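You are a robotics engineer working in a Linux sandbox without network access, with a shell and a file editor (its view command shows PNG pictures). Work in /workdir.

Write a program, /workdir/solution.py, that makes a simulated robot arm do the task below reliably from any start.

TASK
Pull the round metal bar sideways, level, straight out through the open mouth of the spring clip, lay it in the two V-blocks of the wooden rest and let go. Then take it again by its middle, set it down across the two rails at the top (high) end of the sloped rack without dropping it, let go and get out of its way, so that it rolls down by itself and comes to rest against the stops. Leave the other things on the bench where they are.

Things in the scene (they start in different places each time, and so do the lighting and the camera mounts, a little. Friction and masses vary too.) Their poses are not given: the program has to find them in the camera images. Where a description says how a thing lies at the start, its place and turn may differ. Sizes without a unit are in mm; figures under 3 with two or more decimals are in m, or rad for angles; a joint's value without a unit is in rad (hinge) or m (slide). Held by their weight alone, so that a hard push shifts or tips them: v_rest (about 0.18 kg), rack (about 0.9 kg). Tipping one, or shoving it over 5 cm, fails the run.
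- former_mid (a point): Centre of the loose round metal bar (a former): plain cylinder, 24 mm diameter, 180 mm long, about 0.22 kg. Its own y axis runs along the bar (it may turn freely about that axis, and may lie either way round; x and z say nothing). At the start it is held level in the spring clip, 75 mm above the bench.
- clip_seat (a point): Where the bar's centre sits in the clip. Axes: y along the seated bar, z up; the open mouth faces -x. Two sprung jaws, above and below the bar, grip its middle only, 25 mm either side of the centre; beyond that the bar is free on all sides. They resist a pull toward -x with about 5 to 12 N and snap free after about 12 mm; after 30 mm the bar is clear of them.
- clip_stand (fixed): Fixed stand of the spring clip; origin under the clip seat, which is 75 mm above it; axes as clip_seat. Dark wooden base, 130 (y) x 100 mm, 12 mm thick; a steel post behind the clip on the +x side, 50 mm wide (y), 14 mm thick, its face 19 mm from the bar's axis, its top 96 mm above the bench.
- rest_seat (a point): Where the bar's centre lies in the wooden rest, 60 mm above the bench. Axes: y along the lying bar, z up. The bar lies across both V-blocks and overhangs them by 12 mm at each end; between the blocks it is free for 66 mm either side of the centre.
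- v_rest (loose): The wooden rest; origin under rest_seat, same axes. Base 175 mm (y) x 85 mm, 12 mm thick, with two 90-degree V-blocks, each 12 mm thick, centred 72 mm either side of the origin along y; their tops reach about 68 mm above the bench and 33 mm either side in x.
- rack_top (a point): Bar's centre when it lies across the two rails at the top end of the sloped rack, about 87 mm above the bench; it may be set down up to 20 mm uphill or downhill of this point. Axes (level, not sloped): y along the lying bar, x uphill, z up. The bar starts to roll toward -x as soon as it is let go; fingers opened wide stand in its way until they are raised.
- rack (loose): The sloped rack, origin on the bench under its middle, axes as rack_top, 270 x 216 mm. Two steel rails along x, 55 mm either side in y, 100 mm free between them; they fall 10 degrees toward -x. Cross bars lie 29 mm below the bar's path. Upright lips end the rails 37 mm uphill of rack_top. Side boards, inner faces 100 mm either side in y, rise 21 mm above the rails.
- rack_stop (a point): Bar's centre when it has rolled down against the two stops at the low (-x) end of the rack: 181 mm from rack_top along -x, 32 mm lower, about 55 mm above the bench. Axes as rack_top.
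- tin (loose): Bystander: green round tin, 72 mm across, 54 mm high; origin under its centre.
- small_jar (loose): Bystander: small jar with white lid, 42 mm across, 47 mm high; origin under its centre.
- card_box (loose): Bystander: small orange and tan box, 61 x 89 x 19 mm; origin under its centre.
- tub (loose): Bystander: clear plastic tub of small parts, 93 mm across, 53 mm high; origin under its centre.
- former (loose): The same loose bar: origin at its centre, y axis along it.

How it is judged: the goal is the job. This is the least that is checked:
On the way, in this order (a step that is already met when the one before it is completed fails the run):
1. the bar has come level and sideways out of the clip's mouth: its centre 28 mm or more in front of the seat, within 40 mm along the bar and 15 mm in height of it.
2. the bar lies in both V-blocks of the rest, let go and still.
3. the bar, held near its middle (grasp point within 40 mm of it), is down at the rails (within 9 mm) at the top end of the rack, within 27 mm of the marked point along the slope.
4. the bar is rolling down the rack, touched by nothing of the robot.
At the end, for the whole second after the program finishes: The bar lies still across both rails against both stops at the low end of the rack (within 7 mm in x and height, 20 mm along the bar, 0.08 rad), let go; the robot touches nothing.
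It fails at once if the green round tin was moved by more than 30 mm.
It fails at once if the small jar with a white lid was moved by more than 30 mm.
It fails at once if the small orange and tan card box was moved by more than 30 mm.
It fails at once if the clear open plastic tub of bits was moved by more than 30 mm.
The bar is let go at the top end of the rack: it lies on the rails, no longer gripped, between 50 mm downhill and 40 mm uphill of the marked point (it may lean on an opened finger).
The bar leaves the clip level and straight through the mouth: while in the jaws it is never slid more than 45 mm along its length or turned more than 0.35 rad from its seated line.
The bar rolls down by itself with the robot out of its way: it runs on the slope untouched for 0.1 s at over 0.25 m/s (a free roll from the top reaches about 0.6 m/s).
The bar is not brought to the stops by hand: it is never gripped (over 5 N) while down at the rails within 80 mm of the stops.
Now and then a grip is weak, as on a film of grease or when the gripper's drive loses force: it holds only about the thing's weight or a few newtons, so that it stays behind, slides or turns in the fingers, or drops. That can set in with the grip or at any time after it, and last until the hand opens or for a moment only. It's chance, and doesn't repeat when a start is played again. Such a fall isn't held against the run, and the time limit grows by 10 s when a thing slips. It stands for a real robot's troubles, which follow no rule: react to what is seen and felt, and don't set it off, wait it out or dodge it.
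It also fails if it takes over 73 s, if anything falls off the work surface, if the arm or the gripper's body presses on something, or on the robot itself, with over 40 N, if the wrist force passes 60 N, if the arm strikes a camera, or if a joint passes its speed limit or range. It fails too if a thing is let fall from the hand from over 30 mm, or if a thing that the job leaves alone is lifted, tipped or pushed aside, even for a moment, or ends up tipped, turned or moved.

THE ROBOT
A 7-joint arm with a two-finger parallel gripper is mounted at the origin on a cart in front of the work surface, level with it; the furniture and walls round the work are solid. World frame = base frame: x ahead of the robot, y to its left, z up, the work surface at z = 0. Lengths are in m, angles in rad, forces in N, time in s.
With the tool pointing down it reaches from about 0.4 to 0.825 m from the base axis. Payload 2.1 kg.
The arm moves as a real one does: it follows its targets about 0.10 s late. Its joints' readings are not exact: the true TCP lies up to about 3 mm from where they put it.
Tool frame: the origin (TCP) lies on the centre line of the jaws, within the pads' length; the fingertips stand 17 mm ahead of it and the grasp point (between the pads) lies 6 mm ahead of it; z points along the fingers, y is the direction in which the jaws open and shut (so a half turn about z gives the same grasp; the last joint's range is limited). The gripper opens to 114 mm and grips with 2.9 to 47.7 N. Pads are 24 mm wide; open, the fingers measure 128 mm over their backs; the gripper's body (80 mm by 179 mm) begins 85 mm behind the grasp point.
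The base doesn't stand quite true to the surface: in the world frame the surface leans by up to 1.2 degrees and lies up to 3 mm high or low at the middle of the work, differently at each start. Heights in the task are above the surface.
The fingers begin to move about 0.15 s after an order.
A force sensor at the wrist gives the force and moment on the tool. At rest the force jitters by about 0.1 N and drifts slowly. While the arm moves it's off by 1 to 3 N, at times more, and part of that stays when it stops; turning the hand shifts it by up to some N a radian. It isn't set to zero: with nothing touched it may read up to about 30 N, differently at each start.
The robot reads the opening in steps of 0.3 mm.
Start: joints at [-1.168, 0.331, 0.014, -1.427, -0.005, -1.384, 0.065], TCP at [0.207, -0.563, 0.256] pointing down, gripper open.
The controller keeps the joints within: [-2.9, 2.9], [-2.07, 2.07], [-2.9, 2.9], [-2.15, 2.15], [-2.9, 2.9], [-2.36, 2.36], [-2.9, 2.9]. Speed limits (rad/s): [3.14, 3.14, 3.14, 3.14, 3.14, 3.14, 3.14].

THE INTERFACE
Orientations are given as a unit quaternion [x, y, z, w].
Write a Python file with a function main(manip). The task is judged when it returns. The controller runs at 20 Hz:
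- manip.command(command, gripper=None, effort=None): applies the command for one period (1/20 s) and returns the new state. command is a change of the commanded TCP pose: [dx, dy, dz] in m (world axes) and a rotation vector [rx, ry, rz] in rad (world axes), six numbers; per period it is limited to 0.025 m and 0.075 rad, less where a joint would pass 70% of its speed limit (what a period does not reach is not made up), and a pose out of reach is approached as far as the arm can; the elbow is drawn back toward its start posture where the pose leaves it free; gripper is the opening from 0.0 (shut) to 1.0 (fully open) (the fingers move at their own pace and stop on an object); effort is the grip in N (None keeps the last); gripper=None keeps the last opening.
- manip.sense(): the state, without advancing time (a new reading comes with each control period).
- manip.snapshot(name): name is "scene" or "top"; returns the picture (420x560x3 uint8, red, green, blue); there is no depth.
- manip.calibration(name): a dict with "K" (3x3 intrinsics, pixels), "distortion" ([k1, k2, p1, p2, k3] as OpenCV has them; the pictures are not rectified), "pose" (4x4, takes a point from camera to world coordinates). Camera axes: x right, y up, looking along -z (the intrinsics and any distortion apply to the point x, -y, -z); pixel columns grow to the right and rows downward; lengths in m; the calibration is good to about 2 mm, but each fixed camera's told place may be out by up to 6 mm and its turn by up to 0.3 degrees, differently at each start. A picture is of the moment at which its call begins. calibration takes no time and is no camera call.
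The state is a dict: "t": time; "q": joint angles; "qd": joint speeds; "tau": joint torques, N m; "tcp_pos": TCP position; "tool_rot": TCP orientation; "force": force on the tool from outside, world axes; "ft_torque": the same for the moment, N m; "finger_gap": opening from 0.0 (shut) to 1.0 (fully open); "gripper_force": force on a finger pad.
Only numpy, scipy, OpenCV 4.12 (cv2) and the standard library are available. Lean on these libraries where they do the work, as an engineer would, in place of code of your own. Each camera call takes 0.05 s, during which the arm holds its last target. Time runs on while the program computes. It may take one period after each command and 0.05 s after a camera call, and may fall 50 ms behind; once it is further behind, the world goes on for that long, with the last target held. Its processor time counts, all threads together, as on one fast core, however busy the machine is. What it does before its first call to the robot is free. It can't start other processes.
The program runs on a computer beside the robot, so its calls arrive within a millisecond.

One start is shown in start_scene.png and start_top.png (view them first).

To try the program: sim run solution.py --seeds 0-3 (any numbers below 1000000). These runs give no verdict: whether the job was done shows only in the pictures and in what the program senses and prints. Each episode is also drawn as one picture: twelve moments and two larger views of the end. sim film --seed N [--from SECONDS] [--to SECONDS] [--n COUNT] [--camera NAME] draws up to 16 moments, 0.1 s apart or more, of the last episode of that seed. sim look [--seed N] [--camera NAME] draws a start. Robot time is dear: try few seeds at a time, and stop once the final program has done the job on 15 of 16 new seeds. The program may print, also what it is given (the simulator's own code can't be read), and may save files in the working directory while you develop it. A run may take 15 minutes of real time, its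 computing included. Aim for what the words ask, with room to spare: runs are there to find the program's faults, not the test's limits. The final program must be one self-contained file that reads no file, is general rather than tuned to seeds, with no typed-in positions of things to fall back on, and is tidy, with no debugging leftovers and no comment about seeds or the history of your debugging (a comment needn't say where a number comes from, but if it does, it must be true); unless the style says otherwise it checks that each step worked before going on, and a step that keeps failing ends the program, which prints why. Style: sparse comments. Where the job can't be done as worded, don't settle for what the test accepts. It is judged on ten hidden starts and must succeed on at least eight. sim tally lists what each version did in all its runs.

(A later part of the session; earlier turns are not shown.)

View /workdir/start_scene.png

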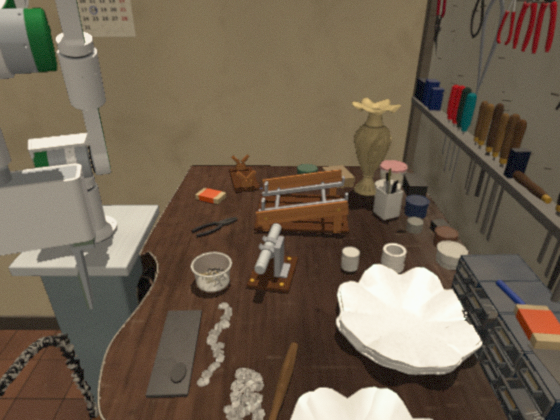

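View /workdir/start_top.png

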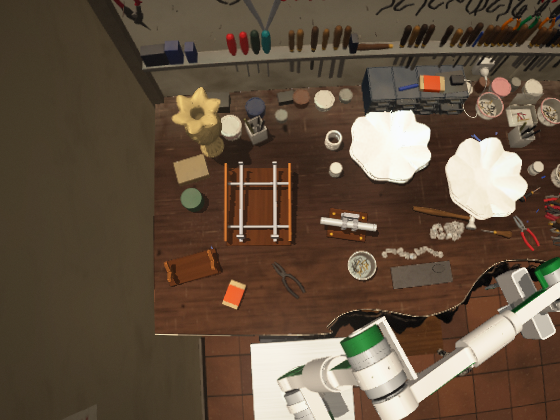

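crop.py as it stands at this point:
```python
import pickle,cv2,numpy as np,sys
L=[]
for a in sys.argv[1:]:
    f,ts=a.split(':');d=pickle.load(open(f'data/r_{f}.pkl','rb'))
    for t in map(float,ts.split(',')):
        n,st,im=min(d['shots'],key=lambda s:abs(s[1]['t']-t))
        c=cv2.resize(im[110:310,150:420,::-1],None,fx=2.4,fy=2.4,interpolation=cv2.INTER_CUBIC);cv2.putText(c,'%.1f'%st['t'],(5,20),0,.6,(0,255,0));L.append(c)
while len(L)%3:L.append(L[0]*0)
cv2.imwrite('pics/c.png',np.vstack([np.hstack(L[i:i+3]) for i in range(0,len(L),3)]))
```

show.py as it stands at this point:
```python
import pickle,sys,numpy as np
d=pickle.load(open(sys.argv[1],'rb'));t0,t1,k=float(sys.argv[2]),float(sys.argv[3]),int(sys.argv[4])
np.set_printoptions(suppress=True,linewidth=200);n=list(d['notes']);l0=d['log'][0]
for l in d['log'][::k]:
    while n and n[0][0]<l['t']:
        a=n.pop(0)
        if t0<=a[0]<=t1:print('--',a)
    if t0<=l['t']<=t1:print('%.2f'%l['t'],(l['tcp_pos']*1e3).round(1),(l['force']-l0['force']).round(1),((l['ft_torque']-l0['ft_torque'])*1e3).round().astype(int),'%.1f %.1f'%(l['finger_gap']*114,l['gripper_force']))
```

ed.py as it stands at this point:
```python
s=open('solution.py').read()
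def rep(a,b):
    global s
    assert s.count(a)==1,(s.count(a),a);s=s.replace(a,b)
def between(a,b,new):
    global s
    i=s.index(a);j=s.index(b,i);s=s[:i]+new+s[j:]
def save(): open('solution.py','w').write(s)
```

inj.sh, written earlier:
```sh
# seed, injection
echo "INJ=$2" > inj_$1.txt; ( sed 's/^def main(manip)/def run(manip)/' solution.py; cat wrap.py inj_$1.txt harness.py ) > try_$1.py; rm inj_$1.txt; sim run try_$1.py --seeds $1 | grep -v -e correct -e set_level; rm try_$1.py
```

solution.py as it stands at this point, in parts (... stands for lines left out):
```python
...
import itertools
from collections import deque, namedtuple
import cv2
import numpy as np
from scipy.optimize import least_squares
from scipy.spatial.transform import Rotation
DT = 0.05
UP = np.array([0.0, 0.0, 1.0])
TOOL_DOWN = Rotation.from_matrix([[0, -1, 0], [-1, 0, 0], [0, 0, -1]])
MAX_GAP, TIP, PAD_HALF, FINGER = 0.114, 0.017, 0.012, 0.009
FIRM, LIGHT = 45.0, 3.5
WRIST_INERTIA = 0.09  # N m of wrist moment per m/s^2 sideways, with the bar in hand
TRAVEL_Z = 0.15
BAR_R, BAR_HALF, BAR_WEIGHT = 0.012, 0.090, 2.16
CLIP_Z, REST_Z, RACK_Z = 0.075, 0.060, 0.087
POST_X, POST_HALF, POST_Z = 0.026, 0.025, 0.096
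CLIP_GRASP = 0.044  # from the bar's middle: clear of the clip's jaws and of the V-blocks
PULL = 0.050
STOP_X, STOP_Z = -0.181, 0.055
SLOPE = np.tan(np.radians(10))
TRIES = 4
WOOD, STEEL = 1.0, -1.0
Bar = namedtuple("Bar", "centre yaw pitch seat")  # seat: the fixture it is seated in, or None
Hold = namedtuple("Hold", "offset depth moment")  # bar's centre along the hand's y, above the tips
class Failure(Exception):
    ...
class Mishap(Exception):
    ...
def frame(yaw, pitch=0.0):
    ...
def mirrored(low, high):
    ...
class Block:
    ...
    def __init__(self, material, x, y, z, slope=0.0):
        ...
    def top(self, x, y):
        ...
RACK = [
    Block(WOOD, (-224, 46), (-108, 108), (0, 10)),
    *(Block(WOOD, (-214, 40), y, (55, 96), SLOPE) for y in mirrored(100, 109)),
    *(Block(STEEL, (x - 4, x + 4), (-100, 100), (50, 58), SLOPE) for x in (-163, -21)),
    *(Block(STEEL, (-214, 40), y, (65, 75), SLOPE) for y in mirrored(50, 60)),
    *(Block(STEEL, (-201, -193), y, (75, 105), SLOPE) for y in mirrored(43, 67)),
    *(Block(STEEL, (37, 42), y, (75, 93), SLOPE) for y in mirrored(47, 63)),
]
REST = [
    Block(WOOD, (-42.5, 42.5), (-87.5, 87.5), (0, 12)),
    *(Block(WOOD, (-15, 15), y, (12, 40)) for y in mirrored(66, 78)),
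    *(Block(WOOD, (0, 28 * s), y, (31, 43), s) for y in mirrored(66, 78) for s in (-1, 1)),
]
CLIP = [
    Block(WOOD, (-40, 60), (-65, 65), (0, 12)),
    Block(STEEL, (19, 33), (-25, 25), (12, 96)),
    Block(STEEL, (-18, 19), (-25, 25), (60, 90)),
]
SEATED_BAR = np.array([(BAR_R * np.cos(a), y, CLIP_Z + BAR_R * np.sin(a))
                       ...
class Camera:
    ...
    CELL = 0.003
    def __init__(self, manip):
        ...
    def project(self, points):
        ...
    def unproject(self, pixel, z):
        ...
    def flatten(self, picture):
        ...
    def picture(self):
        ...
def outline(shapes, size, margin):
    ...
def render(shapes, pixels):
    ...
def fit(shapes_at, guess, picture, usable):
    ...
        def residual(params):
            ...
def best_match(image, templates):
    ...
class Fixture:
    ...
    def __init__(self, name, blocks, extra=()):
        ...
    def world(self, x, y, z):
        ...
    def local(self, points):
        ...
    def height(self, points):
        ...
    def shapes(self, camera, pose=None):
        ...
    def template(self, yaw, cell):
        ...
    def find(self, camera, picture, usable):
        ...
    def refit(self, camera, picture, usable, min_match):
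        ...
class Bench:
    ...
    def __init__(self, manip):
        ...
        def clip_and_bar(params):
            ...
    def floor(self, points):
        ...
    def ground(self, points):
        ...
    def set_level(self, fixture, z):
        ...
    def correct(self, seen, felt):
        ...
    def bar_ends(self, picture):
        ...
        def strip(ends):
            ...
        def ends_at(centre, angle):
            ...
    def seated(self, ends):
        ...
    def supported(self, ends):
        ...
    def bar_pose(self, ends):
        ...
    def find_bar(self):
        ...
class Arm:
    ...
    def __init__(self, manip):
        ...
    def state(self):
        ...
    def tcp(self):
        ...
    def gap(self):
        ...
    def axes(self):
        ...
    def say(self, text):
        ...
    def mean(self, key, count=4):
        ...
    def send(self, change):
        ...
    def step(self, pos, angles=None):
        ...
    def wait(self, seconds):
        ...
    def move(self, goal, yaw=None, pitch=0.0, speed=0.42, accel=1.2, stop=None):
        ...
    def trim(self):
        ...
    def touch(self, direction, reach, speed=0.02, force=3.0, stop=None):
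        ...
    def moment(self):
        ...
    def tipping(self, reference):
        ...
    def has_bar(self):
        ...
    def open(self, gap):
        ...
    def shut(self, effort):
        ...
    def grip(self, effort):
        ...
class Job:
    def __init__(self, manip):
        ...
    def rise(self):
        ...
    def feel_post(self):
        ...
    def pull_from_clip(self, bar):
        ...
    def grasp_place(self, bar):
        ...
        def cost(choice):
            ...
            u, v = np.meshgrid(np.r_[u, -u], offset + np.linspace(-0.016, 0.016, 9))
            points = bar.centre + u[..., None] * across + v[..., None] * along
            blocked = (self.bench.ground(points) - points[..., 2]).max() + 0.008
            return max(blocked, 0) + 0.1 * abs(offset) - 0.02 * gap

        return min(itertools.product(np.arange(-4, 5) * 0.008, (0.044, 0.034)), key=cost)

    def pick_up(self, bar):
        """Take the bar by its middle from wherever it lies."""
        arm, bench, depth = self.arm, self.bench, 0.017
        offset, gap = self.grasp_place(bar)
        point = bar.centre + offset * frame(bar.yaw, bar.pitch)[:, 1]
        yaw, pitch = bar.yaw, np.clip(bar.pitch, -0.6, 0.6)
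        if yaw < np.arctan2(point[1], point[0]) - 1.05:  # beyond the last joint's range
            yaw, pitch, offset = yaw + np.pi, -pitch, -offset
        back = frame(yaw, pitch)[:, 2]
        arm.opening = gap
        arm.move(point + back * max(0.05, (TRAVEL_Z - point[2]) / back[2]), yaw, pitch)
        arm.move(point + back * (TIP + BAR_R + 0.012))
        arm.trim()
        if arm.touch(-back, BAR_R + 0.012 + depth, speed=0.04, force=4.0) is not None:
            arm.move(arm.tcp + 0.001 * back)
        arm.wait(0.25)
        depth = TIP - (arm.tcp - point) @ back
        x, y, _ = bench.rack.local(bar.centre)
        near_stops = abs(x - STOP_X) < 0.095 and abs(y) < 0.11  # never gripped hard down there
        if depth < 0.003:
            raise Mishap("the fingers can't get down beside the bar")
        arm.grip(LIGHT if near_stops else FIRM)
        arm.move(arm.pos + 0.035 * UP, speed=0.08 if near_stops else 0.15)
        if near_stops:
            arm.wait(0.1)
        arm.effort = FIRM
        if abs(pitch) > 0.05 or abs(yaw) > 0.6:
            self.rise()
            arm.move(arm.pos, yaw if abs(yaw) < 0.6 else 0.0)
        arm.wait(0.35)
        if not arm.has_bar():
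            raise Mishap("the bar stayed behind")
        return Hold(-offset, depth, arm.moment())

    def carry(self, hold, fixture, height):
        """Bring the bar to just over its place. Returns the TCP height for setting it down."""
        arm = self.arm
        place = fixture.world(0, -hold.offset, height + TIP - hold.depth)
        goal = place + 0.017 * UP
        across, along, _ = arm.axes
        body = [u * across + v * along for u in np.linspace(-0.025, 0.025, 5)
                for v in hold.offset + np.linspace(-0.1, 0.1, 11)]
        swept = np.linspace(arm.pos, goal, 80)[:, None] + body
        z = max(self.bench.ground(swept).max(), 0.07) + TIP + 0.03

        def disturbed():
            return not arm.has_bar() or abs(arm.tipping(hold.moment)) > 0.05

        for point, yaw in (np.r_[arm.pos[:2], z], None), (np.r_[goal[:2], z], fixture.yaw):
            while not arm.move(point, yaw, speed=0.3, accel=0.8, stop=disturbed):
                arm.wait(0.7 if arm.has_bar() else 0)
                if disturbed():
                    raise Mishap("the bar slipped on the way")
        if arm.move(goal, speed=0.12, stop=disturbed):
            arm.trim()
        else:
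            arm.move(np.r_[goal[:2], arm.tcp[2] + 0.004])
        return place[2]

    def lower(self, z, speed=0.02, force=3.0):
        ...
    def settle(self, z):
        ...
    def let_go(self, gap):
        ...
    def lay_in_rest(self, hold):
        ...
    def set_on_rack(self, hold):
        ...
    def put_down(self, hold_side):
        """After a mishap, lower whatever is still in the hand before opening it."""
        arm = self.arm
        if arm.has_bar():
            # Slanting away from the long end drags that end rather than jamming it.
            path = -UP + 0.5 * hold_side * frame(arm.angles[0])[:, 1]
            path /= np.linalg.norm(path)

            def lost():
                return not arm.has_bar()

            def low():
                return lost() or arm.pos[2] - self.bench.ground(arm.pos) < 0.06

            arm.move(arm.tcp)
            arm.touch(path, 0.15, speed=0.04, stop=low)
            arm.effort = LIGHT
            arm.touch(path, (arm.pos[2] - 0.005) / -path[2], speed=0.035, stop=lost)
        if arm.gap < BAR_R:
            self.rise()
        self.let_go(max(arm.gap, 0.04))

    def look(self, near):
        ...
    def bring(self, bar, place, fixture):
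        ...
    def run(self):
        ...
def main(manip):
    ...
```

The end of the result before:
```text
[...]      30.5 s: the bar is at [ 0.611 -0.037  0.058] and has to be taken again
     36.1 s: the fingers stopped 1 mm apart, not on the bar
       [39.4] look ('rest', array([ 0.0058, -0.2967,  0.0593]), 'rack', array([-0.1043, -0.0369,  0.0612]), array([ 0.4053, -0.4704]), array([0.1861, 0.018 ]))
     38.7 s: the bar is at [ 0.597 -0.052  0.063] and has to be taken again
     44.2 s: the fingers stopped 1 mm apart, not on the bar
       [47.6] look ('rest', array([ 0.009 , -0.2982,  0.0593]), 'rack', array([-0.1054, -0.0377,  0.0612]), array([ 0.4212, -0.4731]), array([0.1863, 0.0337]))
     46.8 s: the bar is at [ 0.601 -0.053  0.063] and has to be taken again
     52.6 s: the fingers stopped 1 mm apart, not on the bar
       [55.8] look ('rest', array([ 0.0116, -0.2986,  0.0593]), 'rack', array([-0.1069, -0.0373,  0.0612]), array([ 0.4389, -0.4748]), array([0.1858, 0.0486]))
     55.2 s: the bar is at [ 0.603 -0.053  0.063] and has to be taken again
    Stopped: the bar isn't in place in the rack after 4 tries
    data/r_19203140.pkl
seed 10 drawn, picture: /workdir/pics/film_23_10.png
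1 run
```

```bash
cd /workdir; python3 crop.py 19000755:15.2,22 19104949:20.5 19203140:30.5,38.7,55; python3 show.py data/r_19000755.pkl 9.6 14 2;  python3 show.py data/r_19000755.pkl 18.2 20 2; sim film --seed 10 --from 28 --to 36.5 --n 12
```

View /workdir/pics/c.png

View /workdir/pics/film_23_10.png

```text
9.64 [ 536.  -240.3   78.7] [-0.3  1.5 -0. ] [ 156 -282   89] 23.3 45.0
9.74 [ 535.9 -240.5   78.7] [0.6 2.2 0.7] [ 234 -400  103] 23.3 45.0
9.84 [ 532.3 -240.8   78.6] [4.  2.6 0.2] [ 305 -791  120] 25.6 3.0
9.94 [ 520.3 -243.5   78.5] [2.1 1.3 0.3] [  47 -341   81] 27.9 2.8
10.04 [ 502.3 -247.6   77.8] [-0.4  1.3 -1.9] [-13  13  28] 25.0 2.7
10.14 [ 490.1 -252.7   78.1] [-1.5  2.2  0. ] [156  36  34] 24.1 2.9
10.24 [ 486.1 -252.4   78.7] [-0.4  1.3 -0.9] [ 64 -39  31] 24.1 2.9
10.34 [ 485.  -251.1   78.8] [-0.8  0.4 -1.2] [35 -6 30] 24.1 2.9
10.44 [ 485.3 -251.2   78.9] [-1.1  0.5 -1. ] [ 49 -14  30] 24.1 2.9
10.54 [ 485.3 -251.4   78.9] [-1.2  0.7 -1.1] [ 43 -11  32] 24.1 2.9
10.64 [ 485.3 -251.7   78.9] [-0.9  0.4 -0.8] [ 31 -16  37] 24.1 2.9
-- (10.6917, 'put_down')
10.74 [ 485.3 -251.7   78.9] [-1.   0.1 -1.1] [32 -8 24] 24.1 2.9
10.84 [ 485.4 -251.6   78.9] [-1.2  0.5 -1. ] [ 47 -15  34] 24.1 2.9
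10.94 [ 485.3 -251.8   78.9] [-1.2  0.3 -1.2] [ 24 -13  29] 24.1 2.9
11.04 [ 485.4 -251.6   78.9] [-1.3  0.8 -1.2] [46  7 29] 24.1 2.9
11.14 [ 487.1 -251.4   78.5] [-1.3  0.7 -1.2] [ 13 -16  31] 24.1 2.9
11.24 [ 487.  -249.6   75.3] [-1.6  0.9 -0.8] [ -5 -11  37] 24.1 2.9
11.34 [ 486.  -247.3   71. ] [-1.  -0.4 -0.6] [25 -5 31] 24.1 2.9
11.44 [ 485.5 -245.4   66.8] [-1.5  1.1 -0.5] [ 17 -38  52] 24.1 2.9
11.54 [ 485.2 -243.7   62.8] [-0.4  0.3 -0.4] [  9 -34  45] 24.1 2.9
11.64 [ 485.4 -242.8   61.2] [-0.9  0.2 -1. ] [-32 -24  26] 24.1 2.9
11.74 [ 485.5 -242.8   61. ] [-1.   0.5 -0.2] [  3 -36  27] 24.1 2.9
11.84 [ 485.  -242.3   59.1] [-1.2  0.7  0.1] [  9 -41  49] 24.1 2.9
11.94 [ 484.9 -241.1   55.9] [-0.7  0.6 -1.1] [-14 -27  30] 24.1 2.9
12.04 [ 484.6 -239.6   52.8] [-0.6  0.4 -1.2] [-58 -48  43] 24.1 2.9
12.14 [ 484.  -237.8   49.6] [-1.9  0.7 -0.5] [-50 -47  41] 24.1 2.9
12.24 [ 483.5 -236.1   46.5] [-1.3 -0.  -0.4] [-49 -41  35] 24.1 2.9
12.34 [ 483.2 -234.5   43.3] [-1.4  0.9  0.4] [-41 -37  40] 24.1 2.9
12.44 [ 482.8 -232.9   40.2] [-1.   0.1 -0.2] [-53 -28  33] 24.1 2.9
12.54 [ 482.5 -231.3   37.1] [-0.9  0.7 -0.9] [-42 -26  35] 24.1 2.9
12.64 [ 482.2 -229.7   34. ] [-1.4  0.4 -0.4] [-48 -32  34] 24.1 2.9
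12.74 [ 481.9 -228.1   30.8] [-0.8  0.3 -1. ] [-62 -31  28] 24.1 2.9
12.84 [ 481.9 -227.9   30.1] [-1.6  0.8 12. ] [ -7 -98  31] 23.8 9.4
-- (12.8917, 'let_go')
12.94 [ 481.9 -227.8   30. ] [-2.3  1.6 13.5] [76 19 32] 23.8 11.3
13.04 [ 481.9 -227.8   30. ] [-1.6  1.  12.4] [  23 -128   35] 23.8 10.5
13.14 [ 478.2 -228.6   30.2] [-5.5  3.3 17.9] [451 827  27] 32.2 8.7
13.24 [ 475.2 -229.1   30.2] [-9.1  3.8 19.3] [ 681 1318   75] 38.5 9.6
13.34 [ 475.1 -229.1   30.4] [-7.5  3.1 12.7] [ 475 1140   65] 38.8 6.3
13.44 [ 478.1 -227.5   34.8] [-2.2 -1.3  0.8] [-134   16   30] 39.9 0.0
13.54 [ 477.7 -222.8   53.3] [ 0.7 -1.  -0.4] [ 15 -17  39] 39.9 0.0
13.64 [ 477.8 -224.8   80.4] [0.1 0.8 0.9] [-55  -1  41] 39.9 0.0
13.74 [ 479.7 -224.9  108.8] [-2.5  0.7  0.8] [ 14 -18  35] 39.9 0.0
13.84 [ 480.6 -224.9  131.8] [-0.9  0.6  2.9] [ 13 -17  30] 39.9 0.0
-- (13.8917, 'look')
13.94 [ 481.  -224.8  144.2] [-0.9  1.   0.9] [  6 -28  37] 39.9 0.0
18.25 [ 488.8 -270.3   54.6] [-1.1  0.6  0.4] [ 18 -24  40] 43.9 0.0
18.35 [ 488.4 -270.2   54.2] [-1.3  0.8  0.7] [ 22 -23  30] 43.9 0.0
18.45 [ 487.6 -270.4   53.7] [-1.   0.5  0.6] [ 15 -21  32] 43.9 0.0
18.55 [ 487.2 -270.4   53.4] [-0.9  0.5  0.8] [ 19 -13  35] 43.9 0.0
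18.65 [ 487.1 -270.4   53.2] [-0.7  0.5  0.6] [ 17 -27  29] 43.9 0.0
18.75 [ 487.2 -270.4   52.3] [-1.1  0.5  0.7] [ 25 -14  28] 43.9 0.0
18.85 [ 487.6 -270.7   49.3] [-1.   0.9  1. ] [ 24 -18  36] 43.9 0.0
18.95 [ 487.5 -270.6   45.1] [-1.7  1.1  0.4] [ 19 -19  29] 43.9 0.0
19.05 [ 487.4 -270.7   40.6] [-1.7  0.7  0.9] [ 21 -16  35] 43.9 0.0
19.15 [ 487.3 -270.7   36.3] [-1.5  0.4  0.5] [ 22 -25  33] 43.9 0.0
19.25 [ 487.3 -270.8   32.1] [-1.4  1.3  0.4] [ 18 -25  40] 43.9 0.0
19.35 [ 487.3 -270.8   30.2] [-4.4  2.7 16.3] [627 342 105] 43.9 7.8
19.45 [ 487.3 -270.8   30.4] [-3.   1.7 10.2] [312 148  69] 43.9 4.6
19.55 [ 487.3 -270.8   30.4] [-2.1  1.3  8.4] [239  26  59] 43.9 3.9
19.65 [ 487.3 -270.8   30.4] [-2.6  1.4  9. ] [244  30  56] 43.9 4.1
-- (19.7, 'put_down')
-- (19.7, 'let_go')
19.75 [ 487.3 -270.8   30.4] [-2.5  1.6  8.8] [255  48  57] 43.9 4.1
19.85 [ 487.3 -270.8   30.4] [-2.4  1.7  8.8] [258  71  66] 43.9 4.0
19.95 [ 487.4 -270.8   30.4] [-2.6  1.5  7.8] [231  66  56] 43.9 3.6
picture: /workdir/pics/part_1_10.png
```

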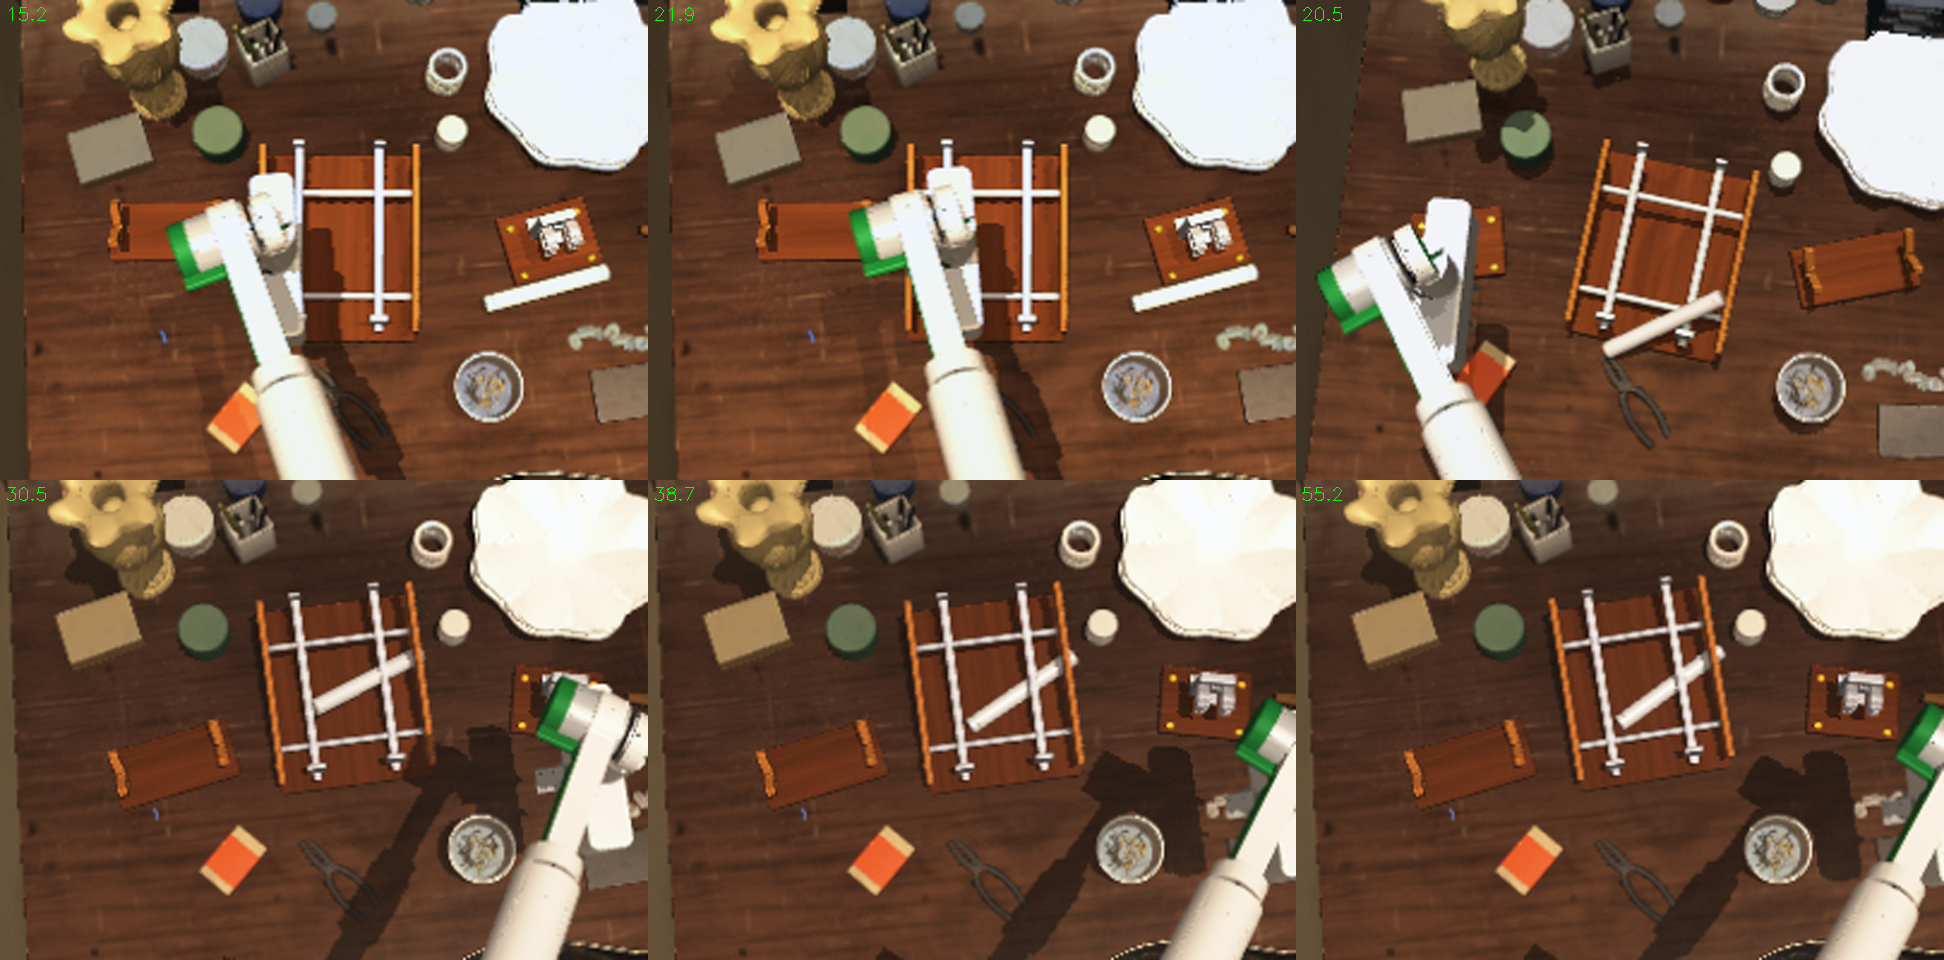

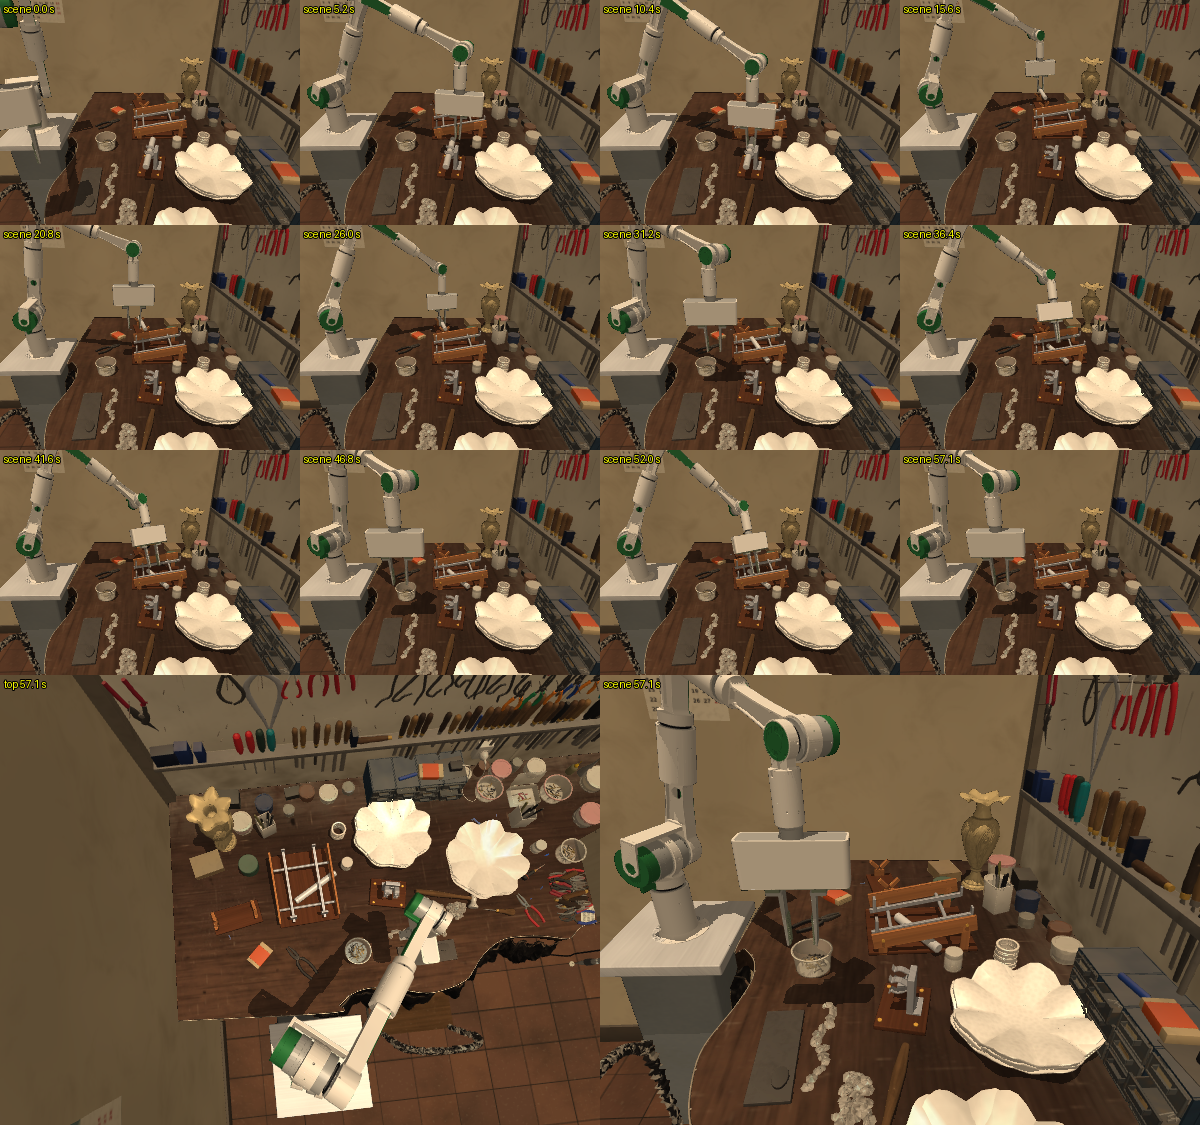

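```bash
cd /workdir; python3 - <<'E'
from ed import *
between("    def pick_up(self, bar):","        x, y, _ = bench.rack.local(bar.centre)",'''    def straddle(self, point, depth):
        """Bring the open fingers down beside the bar's `point`. Returns how far past it they got."""
        arm = self.arm
        back = arm.axes[2]
        if arm.touch(-back, (arm.pos - point) @ back - TIP + depth, 0.035, 4.0) is not None:
            arm.move(arm.tcp + 0.001 * back)
        arm.wait(0.25)
        return TIP - (arm.tcp - point) @ back

    def pick_up(self, bar):
        """Take the bar by its middle from wherever it lies."""
        arm, bench = self.arm, self.bench
        offset, gap = self.grasp_place(bar)
        point = bar.centre + offset * frame(bar.yaw, bar.pitch)[:, 1]
        yaw, pitch = bar.yaw, np.clip(bar.pitch, -0.6, 0.6)
        if yaw < np.arctan2(point[1], point[0]) - 1.05:  # beyond the last joint's range
            yaw, pitch, offset = yaw + np.pi, -pitch, -offset
        across, _, back = frame(yaw, pitch).T
        arm.opening = gap
        arm.move(point + back * max(0.05, (TRAVEL_Z - point[2]) / back[2]), yaw, pitch)
        arm.move(point + back * (TIP + BAR_R + 0.01))
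        arm.trim()
        depth = self.straddle(point, 0.017)
        if -0.007 < depth < 0.005:
            # A finger stands on a low edge: roll the bar away from that edge.
            front, rear = bench.ground(point + np.outer((-1, 1), across) * (gap / 2 + FINGER))
            arm.move(arm.pos + 0.001 * back + np.sign(front - rear) * gap / 2 * across, speed=0.04)
            depth = self.straddle(point, 0.017)
''')
between("    def carry(self","        def disturbed():",'''    def route(self, hold, goal):
        """Waypoints low over what lies between the hand and the goal.

        The rack is crossed at its low end, where a dropped bar can't get under the rails.
        """
        arm, rack = self.arm, self.bench.rack
        points = [arm.pos, goal]
        first, last = rack.local(np.array(points))
        if abs(first[1] - last[1]) > 0.1:
            points[1:1] = [rack.world(STOP_X, y, 0) for x, y, _ in (first, last)
                           if x > STOP_X + 0.02]
        points = np.array(points)
        across, along, _ = arm.axes
        body = [u * across + v * along for u in np.linspace(-0.03, 0.03, 7)
                for v in hold.offset + np.linspace(-0.1, 0.1, 11)]

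        def clear(places):
            return np.maximum(self.bench.ground(places[:, None] + body).max(1), 0.065) + TIP + 0.025

        points[:, 2] = clear(points)
        for leg in range(len(points) - 1):
            line = np.linspace(points[leg], points[leg + 1], 60)
            points[leg:leg + 2, 2] += max((clear(line) - line[:, 2]).max(), 0)
        return points

    def carry(self, hold, fixture, height):
        """Bring the bar to just over its place. Returns the TCP height for setting it down."""
        arm = self.arm
        place = fixture.world(0, -hold.offset, height + TIP - hold.depth)
        goal = place + 0.017 * UP
        points = self.route(hold, goal)
        yaws = [None] + [self.bench.rack.yaw] * (len(points) - 2) + [fixture.yaw]

''')
rep("for point, yaw in (np.r_[arm.pos[:2], z], None), (np.r_[goal[:2], z], fixture.yaw):","for point, yaw in zip(points, yaws):")
rep('''speed=0.035, stop=lost)
''','''speed=0.035, stop=lost)
            arm.move(arm.tcp + 0.001 * UP)
''')
save()
import pickle,glob,numpy as np
for f in sorted(glob.glob('data/r_*')):
    L=pickle.load(open(f,'rb'))['log']
    w=[round(l['t'],1) for i,l in enumerate(L) if i>4 and all(x['e']==45 and x['g']==0 for x in L[i-4:i+1]) and l['gripper_force']<35 and l['finger_gap']>.15]
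    print(f,w[:5],len(w))
E
sh inj.sh 8 "('pull_from_clip',0,3.0,99,'weak')"; sh inj.sh 10 "('carry',1,1.6,.4,'drop')"
```

```text
data/r_18242305.pkl [24.6, 24.6, 24.7] 3
data/r_18621288.pkl [] 0
data/r_18629530.pkl [] 0
data/r_18641547.pkl [] 0
data/r_18854980.pkl [] 0
data/r_18858359.pkl [] 0
data/r_18858754.pkl [29.1, 29.2] 2
data/r_18859921.pkl [] 0
data/r_19000755.pkl [] 0
data/r_19104949.pkl [] 0
data/r_19203140.pkl [] 0
seed 8: ran (50.7 s, 2.2 s of it while the program computed)
  peaks (forces smoothed over 0.04 s; joint_speed as a share of its limit): {'wrist_N': 20.8, 'joint_speed': 0.37}
  printed:
       INJECT ('pull_from_clip', 0, 3.0, 99, 'weak') 9.92 [ 0.5356 -0.2407  0.0785]
     10.9 s: the bar slipped as it left the clip
       [16.2] look ('rest', array([-0.0848, -0.5309,  0.0135]), 'rack', array([-0.1468, -0.2937,  0.0135]), array([ 0.1744, -0.0163]), array([-0.0837, -0.0934]))
     15.5 s: the bar is at [ 0.488 -0.272  0.013] and has to be taken again
       [23.9] pick_up [-0.      0.0117]
       [30.4] lower -0.0004
       [30.9] lower -0.0008
       [34.2] look ('rest', array([-0.0009, -0.0004,  0.06  ]), 'rack', array([-0.0661,  0.2382,  0.0592]), array([-0.0909, -0.    ]), array([-0.0891, -0.0947]))
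     33.5 s: the bar lies in place in the rest
       [39.9] pick_up [-0.      0.0166]
       [45.8] lower -0.0009
       [46.4] lower -0.0018
       [49.4] look ('rest', array([-0.1212, -0.236 ,  0.0558]), 'rack', array([-0.1826,  0.0014,  0.055 ]), array([-0.094, -0.   ]), array([-0.0881, -0.0969]))
     48.9 s: the bar lies in place in the rack
    data/r_19367956.pkl
seed 8 drawn, picture: /workdir/pics/film_24_8.png
1 run
seed 10: ran (46.37 s, 2.02 s of it while the program computed)
  peaks (forces smoothed over 0.04 s; joint_speed as a share of its limit): {'wrist_N': 12.37, 'joint_speed': 0.4}
  printed:
       [11.6] pull_from_clip [-0.0405  0.014 ]
       [17.6] lower 0.0046
       [18.1] lower 0.004
       [21.0] look ('rest', array([ 0.0003, -0.0024,  0.06  ]), 'rack', array([-0.1596,  0.2504,  0.062 ]), array([0.189, 0.   ]), array([0.1937, 0.0163]))
     20.5 s: the bar lies in place in the rest
       [26.6] pick_up [-0.     0.017]
       INJECT ('carry', 1, 1.6, 0.4, 'drop') 28.24 [ 0.5195 -0.0099  0.1224]
     28.7 s: the bar slipped on the way
       [31.2] look ('rest', array([-0.0628, -0.2463,  0.053 ]), 'rack', array([-0.1817, -0.    ,  0.055 ]), array([0.0208, 0.    ]), array([0.1832, 0.0186]))
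     30.7 s: the bar is at [ 0.52  -0.015  0.057] and has to be taken again
       [37.3] pick_up [-0.      0.0171]
       [41.2] lower -0.0013
       [41.8] lower -0.0016
       [45.1] look ('rest', array([-0.068 , -0.2444,  0.053 ]), 'rack', array([-0.1783,  0.0005,  0.055 ]), array([0.0177, 0.    ]), array([0.184 , 0.0152]))
     44.4 s: the bar lies in place in the rack
    data/r_19450290.pkl
seed 10 drawn, picture: /workdir/pics/film_25_10.png
1 run
```

```bash
cd /workdir; python3 show.py data/r_18858754.pkl 28.9 29.5 1
sh inj.sh 11 "('carry',0,0.8,99,'weak')" > o1 & sh inj.sh 12 "('carry',0,1.8,.15,'weak')" > o2 & sh inj.sh 13 "('carry',0,1.7,.4,'drop')" >o3 & sh inj.sh 20 "('carry',0,3.9,99,'weak')" >o4; wait; cat o1 o2 o3 o4; rm o?
```

```text
28.93 [ 542.8 -231.5  152.7] [ 0.9 -2.8 -1.5] [-33   5  18] 23.3 45.0
28.98 [ 547.  -221.7  152.7] [-1.7 -3.8 -1.7] [-40   2  17] 23.3 45.0
29.02 [ 551.4 -211.2  152.6] [ 0.5 -2.  -1.8] [-35 -23  21] 23.3 45.0
29.07 [ 555.9 -199.8  152.5] [ 1.3 -0.9 -0.7] [-27  -5  22] 23.3 45.0
29.12 [ 560.3 -187.9  152.5] [-0.1 -0.9 -0.5] [-36 -27  24] 23.8 16.9
29.18 [ 564.4 -175.3  152.7] [ 0.7 -0.9 -1.6] [-24  -5  21] 23.8 13.9
29.23 [ 568.9 -162.3  153. ] [-0.7 -0.2 -2.8] [-25  19  19] 23.3 45.0
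29.27 [ 574.  -148.8  153.3] [ 0.8 -0.7 -1.7] [-23  18  19] 23.3 45.0
29.32 [ 579.7 -135.   153.4] [ 0.3 -0.6 -0.4] [-28   4  12] 23.3 45.0
29.38 [ 585.7 -120.7  153.5] [ 2.1 -1.8 -0.3] [43 -2 17] 23.3 45.0
29.43 [ 591.9 -107.2  153.5] [ 1.8  0.6 -0.7] [-11  -6  24] 23.3 45.0
29.48 [598.2 -94.  153.6] [0.9 0.  0.1] [-22  -2  29] 23.3 45.0
seed 11: ran (49.58 s, 2.02 s of it while the program computed)
  peaks (forces smoothed over 0.04 s; joint_speed as a share of its limit): {'wrist_N': 19.83, 'joint_speed': 0.48}
  printed:
       [10.9] pull_from_clip [-0.05   0.014]
       INJECT ('carry', 0, 0.8, 99, 'weak') 11.74 [ 0.4403 -0.2005  0.1141]
     12.7 s: the bar slipped on the way
       [19.1] look ('rest', array([ 0.0241, -0.4101,  0.012 ]), 'rack', array([-0.2633, -0.1261,  0.012 ]), array([-0.2387, -0.    ]), array([-0.2221,  0.0669]))
     18.4 s: the bar is at [ 0.435 -0.172  0.012] and has to be taken again
       [25.4] pick_up [-0.      0.0136]
       [30.6] lower -0.0023
       [31.1] lower -0.0027
       [34.1] look ('rest', array([-0.0005, -0.0011,  0.06  ]), 'rack', array([-0.1729,  0.2737,  0.0587]), array([-0.2075, -0.    ]), array([-0.2062,  0.0645]))
     33.5 s: the bar lies in place in the rest
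       [39.7] pick_up [-0.      0.0171]
       [44.6] lower 0.0076
       [45.2] lower 0.0072
       [48.3] look ('rest', array([ 0.0659, -0.2642,  0.0563]), 'rack', array([-0.1827,  0.0036,  0.055 ]), array([0.0693, 0.    ]), array([-0.2135,  0.0681]))
     47.7 s: the bar lies in place in the rack
    data/r_19555649.pkl
seed 11 drawn, picture: /workdir/pics/film_27_11.png
1 run
seed 12: ran (54.02 s, 1.97 s of it while the program computed)
  peaks (forces smoothed over 0.04 s; joint_speed as a share of its limit): {'wrist_N': 14.9, 'joint_speed': 0.44}
  printed:
     11.6 s: weak grip, 23.1 N
       [13.8] pull_from_clip [0.0428 0.014 ]
       INJECT ('carry', 0, 1.8, 0.15, 'weak') 15.7 [0.3937 0.0839 0.1377]
     16.6 s: the bar slipped on the way
       [24.3] look ('rest', array([-0.1365,  0.235 ,  0.0105]), 'rack', array([-0.3019, -0.0715,  0.0105]), array([-0.2261,  0.0165]), array([-0.2307, -0.12  ]))
     23.6 s: the bar is at [0.408 0.01  0.01 ] and has to be taken again
       [30.7] pick_up [-0.    0.01]
       [34.6] lower 0.0059
       [35.2] lower 0.0049
       [38.1] look ('rest', array([-0.0012,  0.0037,  0.06  ]), 'rack', array([-0.1939, -0.3153,  0.0639]), array([-0.2299, -0.    ]), array([-0.2292, -0.1185]))
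     37.5 s: the bar lies in place in the rest
       [43.9] pick_up [-0.      0.0163]
       [49.0] lower 0.0043
       [49.6] lower 0.0038
       [52.7] look ('rest', array([-0.0198,  0.3178,  0.0511]), 'rack', array([-0.1828, -0.0002,  0.055 ]), array([-0.1213, -0.    ]), array([-0.2078, -0.1197]))
     52.1 s: the bar lies in place in the rack
    data/r_19549477.pkl
seed 12 drawn, picture: /workdir/pics/film_28_12.png
1 run
seed 13: ran (51.14 s, 2.39 s of it while the program computed)
  peaks (forces smoothed over 0.04 s; joint_speed as a share of its limit): {'wrist_N': 14.07, 'joint_speed': 0.41}
  printed:
       [13.3] pull_from_clip [0.0475 0.014 ]
       INJECT ('carry', 0, 1.7, 0.4, 'drop') 15.01 [0.4986 0.1619 0.136 ]
     15.5 s: the bar slipped on the way
       [18.1] look ('rest', array([-0.2998,  0.36  ,  0.015 ]), 'rack', array([-0.2781,  0.1244,  0.015 ]), array([-0.1359, -0.    ]), array([-0.3002, -0.1226]))
     17.3 s: the bar is at [0.432 0.147 0.015] and has to be taken again
       [24.0] pick_up [-0.      0.0119]
       [30.1] lower -0.0013
       [30.6] lower -0.0019
       [33.8] look ('rest', array([-0.0008, -0.0017,  0.06  ]), 'rack', array([-0.0479, -0.2843,  0.058 ]), array([-0.2363, -0.    ]), array([-0.3002, -0.1212]))
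     33.2 s: the bar lies in place in the rest
       [40.0] pick_up [-0.      0.0161]
       [46.2] lower -0.002
       [46.7] lower -0.0022
       [49.8] look ('rest', array([-0.1686,  0.2684,  0.057 ]), 'rack', array([-0.1816,  0.0036,  0.055 ]), array([-0.1234, -0.    ]), array([-0.237 , -0.1214]))
     49.2 s: the bar lies in place in the rack
    data/r_19548486.pkl
seed 13 drawn, picture: /workdir/pics/film_26_13.png
1 run
seed 20: ran (52.53 s, 1.82 s of it while the program computed)
  peaks (forces smoothed over 0.04 s; joint_speed as a share of its limit): {'wrist_N': 13.67, 'joint_speed': 0.39}
  printed:
       [13.2] pull_from_clip [0.0381 0.014 ]
       INJECT ('carry', 0, 3.9, 99, 'weak') 17.1 [ 0.502  -0.3069  0.1113]
       [18.9] lower 0.0077
     20.4 s: the bar didn't come down where it should
       [23.5] look ('rest', array([ 0.0018, -0.0016,  0.06  ]), 'rack', array([-0.136 , -0.2848,  0.06  ]), array([0.2704, 0.    ]), array([ 0.2757, -0.0553]))
     22.9 s: the bar is at [ 0.493 -0.273  0.06 ] and has to be taken again
     28.2 s: weak grip, 6.4 N
       [30.2] pick_up [-0.      0.0165]
       [32.8] lower -0.0
       [33.4] lower -0.0004
       [36.2] look ('rest', array([-0.0001,  0.    ,  0.06  ]), 'rack', array([-0.1388, -0.2837,  0.0607]), array([0.27, 0.  ]), array([ 0.2757, -0.0539]))
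     35.7 s: the bar lies in place in the rest
       [41.9] pick_up [-0.      0.0165]
       [47.7] lower -0.0009
       [48.2] lower -0.0013
       [51.2] look ('rest', array([0.0489, 0.2857, 0.0543]), 'rack', array([-0.1828,  0.002 ,  0.055 ]), array([-0.0612,  0.    ]), array([ 0.2757, -0.0553]))
     50.6 s: the bar lies in place in the rack
    data/r_19557391.pkl
seed 20 drawn, picture: /workdir/pics/film_29_20.png
1 run
```

```bash
cd /workdir; sim tally; python3 show.py data/r_19548486.pkl 28.3 31.6 2; python3 crop.py 19548486:0,17.3,33.2 19555649:0,18.4,47.7
python3 - <<'E'
import pickle,numpy as np
from scipy.spatial.transform import Rotation as R
import solution as S
for l in pickle.load(open('data/r_19548486.pkl','rb'))['log'][::10]:
    if 27<l['t']<32:print(round(l['t'],1),(R.from_quat(l['tool_rot'])*S.TOOL_DOWN.inv()).as_euler('ZXY').round(3),l['q'].round(2))
E
```

View /workdir/pics/c.png

```text
versions 1-3: 11 runs
version 4, try.py: 1 runs, on seeds 1; peak wrist force 9 N, highest fall 0 mm, largest shift of a thing to be left alone 0 mm
version 5, try.py: 4 runs, on seeds 2-5; peak wrist force 16 N, highest fall 3 mm, largest shift of a thing to be left alone 0 mm
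version 6, try.py: 4 runs, on seeds 4-7; peak wrist force 9 N, highest fall 0 mm, largest shift of a thing to be left alone 0 mm
version 7, try_8.py: 1 runs, on seeds 8; peak wrist force 22 N, highest fall 2 mm, largest shift of a thing to be left alone 0 mm
version 8, try_9.py: 1 runs, on seeds 9; peak wrist force 13 N, highest fall 4 mm, largest shift of a thing to be left alone 0 mm
version 9, try_10.py: 1 runs, on seeds 10; peak wrist force 12 N, highest fall 35 mm, largest shift of a thing to be left alone 0 mm
version 10, try_8.py: 1 runs, on seeds 8; peak wrist force 21 N, highest fall 2 mm, largest shift of a thing to be left alone 0 mm
version 11, try_10.py: 1 runs, on seeds 10; peak wrist force 12 N, highest fall 47 mm, largest shift of a thing to be left alone 0 mm
version 12, try_13.py: 1 runs, on seeds 13; peak wrist force 14 N, highest fall 36 mm, largest shift of a thing to be left alone 0 mm
version 13, try_12.py: 1 runs, on seeds 12; peak wrist force 15 N, highest fall 0 mm, largest shift of a thing to be left alone 0 mm
version 14, try_11.py: 1 runs, on seeds 11; peak wrist force 20 N, highest fall 0 mm, largest shift of a thing to be left alone 5 mm
version 15, try_20.py: 1 runs, on seeds 20; peak wrist force 14 N, highest fall 0 mm, largest shift of a thing to be left alone 0 mm
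The program as it stands hasn't run.
28.36 [ 611.2 -287.4   81.8] [ 0.8  1.7 -2.3] [  4 -98 336] 24.4 41.6
28.46 [ 611.3 -287.4   80.9] [ 0.7  1.8 -2.5] [ 22 -94 336] 24.4 41.6
28.56 [ 610.9 -287.2   80. ] [ 0.6  2.6 -2. ] [ 25 -94 337] 24.4 41.6
28.66 [ 610.7 -286.7   80.1] [ 1.4  1.9 -2.6] [ 27 -80 328] 24.4 41.6
-- (28.6583, 'lower')
28.76 [ 611.3 -286.2   82. ] [ 0.8  1.3 -3.1] [ 27 -96 319] 24.4 41.6
28.86 [ 611.8 -285.6   82.8] [ 0.8  1.8 -2.5] [ 23 -89 326] 24.4 41.6
28.96 [ 612.  -285.5   82.8] [ 0.9  2.1 -2.4] [ 16 -92 320] 24.4 41.6
29.06 [ 611.9 -285.7   81.5] [ 0.7  1.9 -2.6] [ 20 -74 312] 24.4 41.6
29.16 [ 612.  -285.9   80.2] [ 0.8  2.1 -2.7] [ 25 -89 328] 24.4 41.6
29.26 [ 612.1 -286.    78.9] [ 0.9  2.  -2.9] [  5 -77 326] 24.4 41.6
29.36 [ 612.3 -286.1   77.7] [ 0.9  1.9 -3.4] [ 12 -78 321] 24.4 41.6
29.46 [ 612.3 -286.1   75.7] [ 1.1  2.5 -2.7] [  5 -82 325] 24.4 41.6
29.56 [ 612.2 -286.    72.9] [ 1.4  1.1 -2.5] [  26 -110  295] 24.4 41.5
29.66 [ 613.1 -286.4   70.5] [ 1.2  1.8 -2.3] [  44 -122  279] 24.4 41.5
29.76 [ 613.7 -286.7   68.1] [ 1.   2.3 -0.7] [  12 -129  299] 24.4 41.6
29.86 [ 612.8 -286.4   65.7] [ 1.1  2.5 -1.9] [  28 -107  293] 24.4 41.6
29.96 [ 612.9 -286.4   63.8] [1.7 2.2 2.6] [  44 -198  293] 24.4 41.6
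30.06 [ 612.9 -286.4   63.7] [1.  2.4 4.9] [ 115 -141  276] 24.4 41.5
30.16 [ 612.8 -287.    63.5] [0.9 2.5 3.8] [  53 -133  412] 24.7 6.8
-- (30.1583, 'lower')
30.26 [ 612.8 -287.    63.4] [1.  1.9 5.1] [-39 -97 416] 25.0 6.9
30.36 [ 612.8 -287.    63.4] [0.8 2.  6.8] [ -4 -91 425] 25.0 6.9
30.46 [ 612.8 -287.    63.3] [0.8 2.  8.6] [  20 -103  420] 25.0 6.9
30.56 [ 612.8 -287.    63.2] [ 1.3  2.4 11.7] [  67 -127  418] 25.0 6.9
-- (30.6083, 'let_go')
30.66 [ 612.8 -287.    63.2] [ 1.   2.3 10.3] [  37 -117  415] 25.0 6.9
30.76 [ 612.8 -287.    63.3] [ 1.   2.1 10. ] [  43 -129  419] 25.0 6.9
30.86 [ 610.8 -285.4   60.5] [ 0.9  1.5 -0.8] [  26 -108  330] 33.3 0.0
30.96 [ 610.  -285.1   60. ] [1.2 1.9 0. ] [ 14 -96 326] 42.5 0.0
31.06 [ 610.1 -285.    59.9] [ 1.   1.7 -0. ] [  8 -96 322] 43.9 0.0
31.16 [ 609.3 -284.6   66.6] [ 0.7  1.9 -0.9] [ 12 -96 315] 43.9 0.0
31.26 [ 607.9 -284.2   87.1] [ 0.5  2.3 -0.5] [ 36 -38 321] 43.9 0.0
31.36 [ 609.1 -284.8  112.4] [1.  4.1 1. ] [  10 -105  328] 43.9 0.0
31.46 [ 609.7 -285.1  134.8] [1.  2.6 0.2] [ 18 -99 332] 43.9 0.0
-- (31.5083, 'set_level')
-- (31.5083, 'look')
31.56 [ 610.3 -285.4  147.6] [1.3 1.8 0.3] [   9 -106  324] 43.9 0.0
27.1 [-0.141  0.001  0.004] [-0.26  0.4  -0.24 -1.69  0.1  -1.08  1.19]
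27.6 [-0.263 -0.    -0.002] [-0.28  0.56 -0.17 -1.45  0.1  -1.15  1.37]
28.1 [-0.304 -0.002 -0.006] [-0.3   0.61 -0.13 -1.38  0.08 -1.15  1.44]
28.6 [-0.304 -0.001  0.004] [-0.32  0.63 -0.1  -1.41  0.06 -1.12  1.45]
29.1 [-0.3   -0.    -0.003] [-0.33  0.62 -0.08 -1.42  0.05 -1.11  1.45]
29.6 [-0.301 -0.    -0.006] [-0.35  0.62 -0.06 -1.43  0.04 -1.09  1.46]
30.1 [-0.3   -0.001 -0.006] [-0.36  0.63 -0.04 -1.44  0.03 -1.07  1.47]
30.6 [-0.295 -0.002 -0.004] [-0.37  0.63 -0.03 -1.44  0.02 -1.07  1.47]
31.1 [-0.3    0.001  0.003] [-0.37  0.63 -0.01 -1.44  0.01 -1.07  1.48]
31.6 [-0.3   -0.     0.001] [-0.38  0.55 -0.   -1.36  0.   -1.24  1.49]
```

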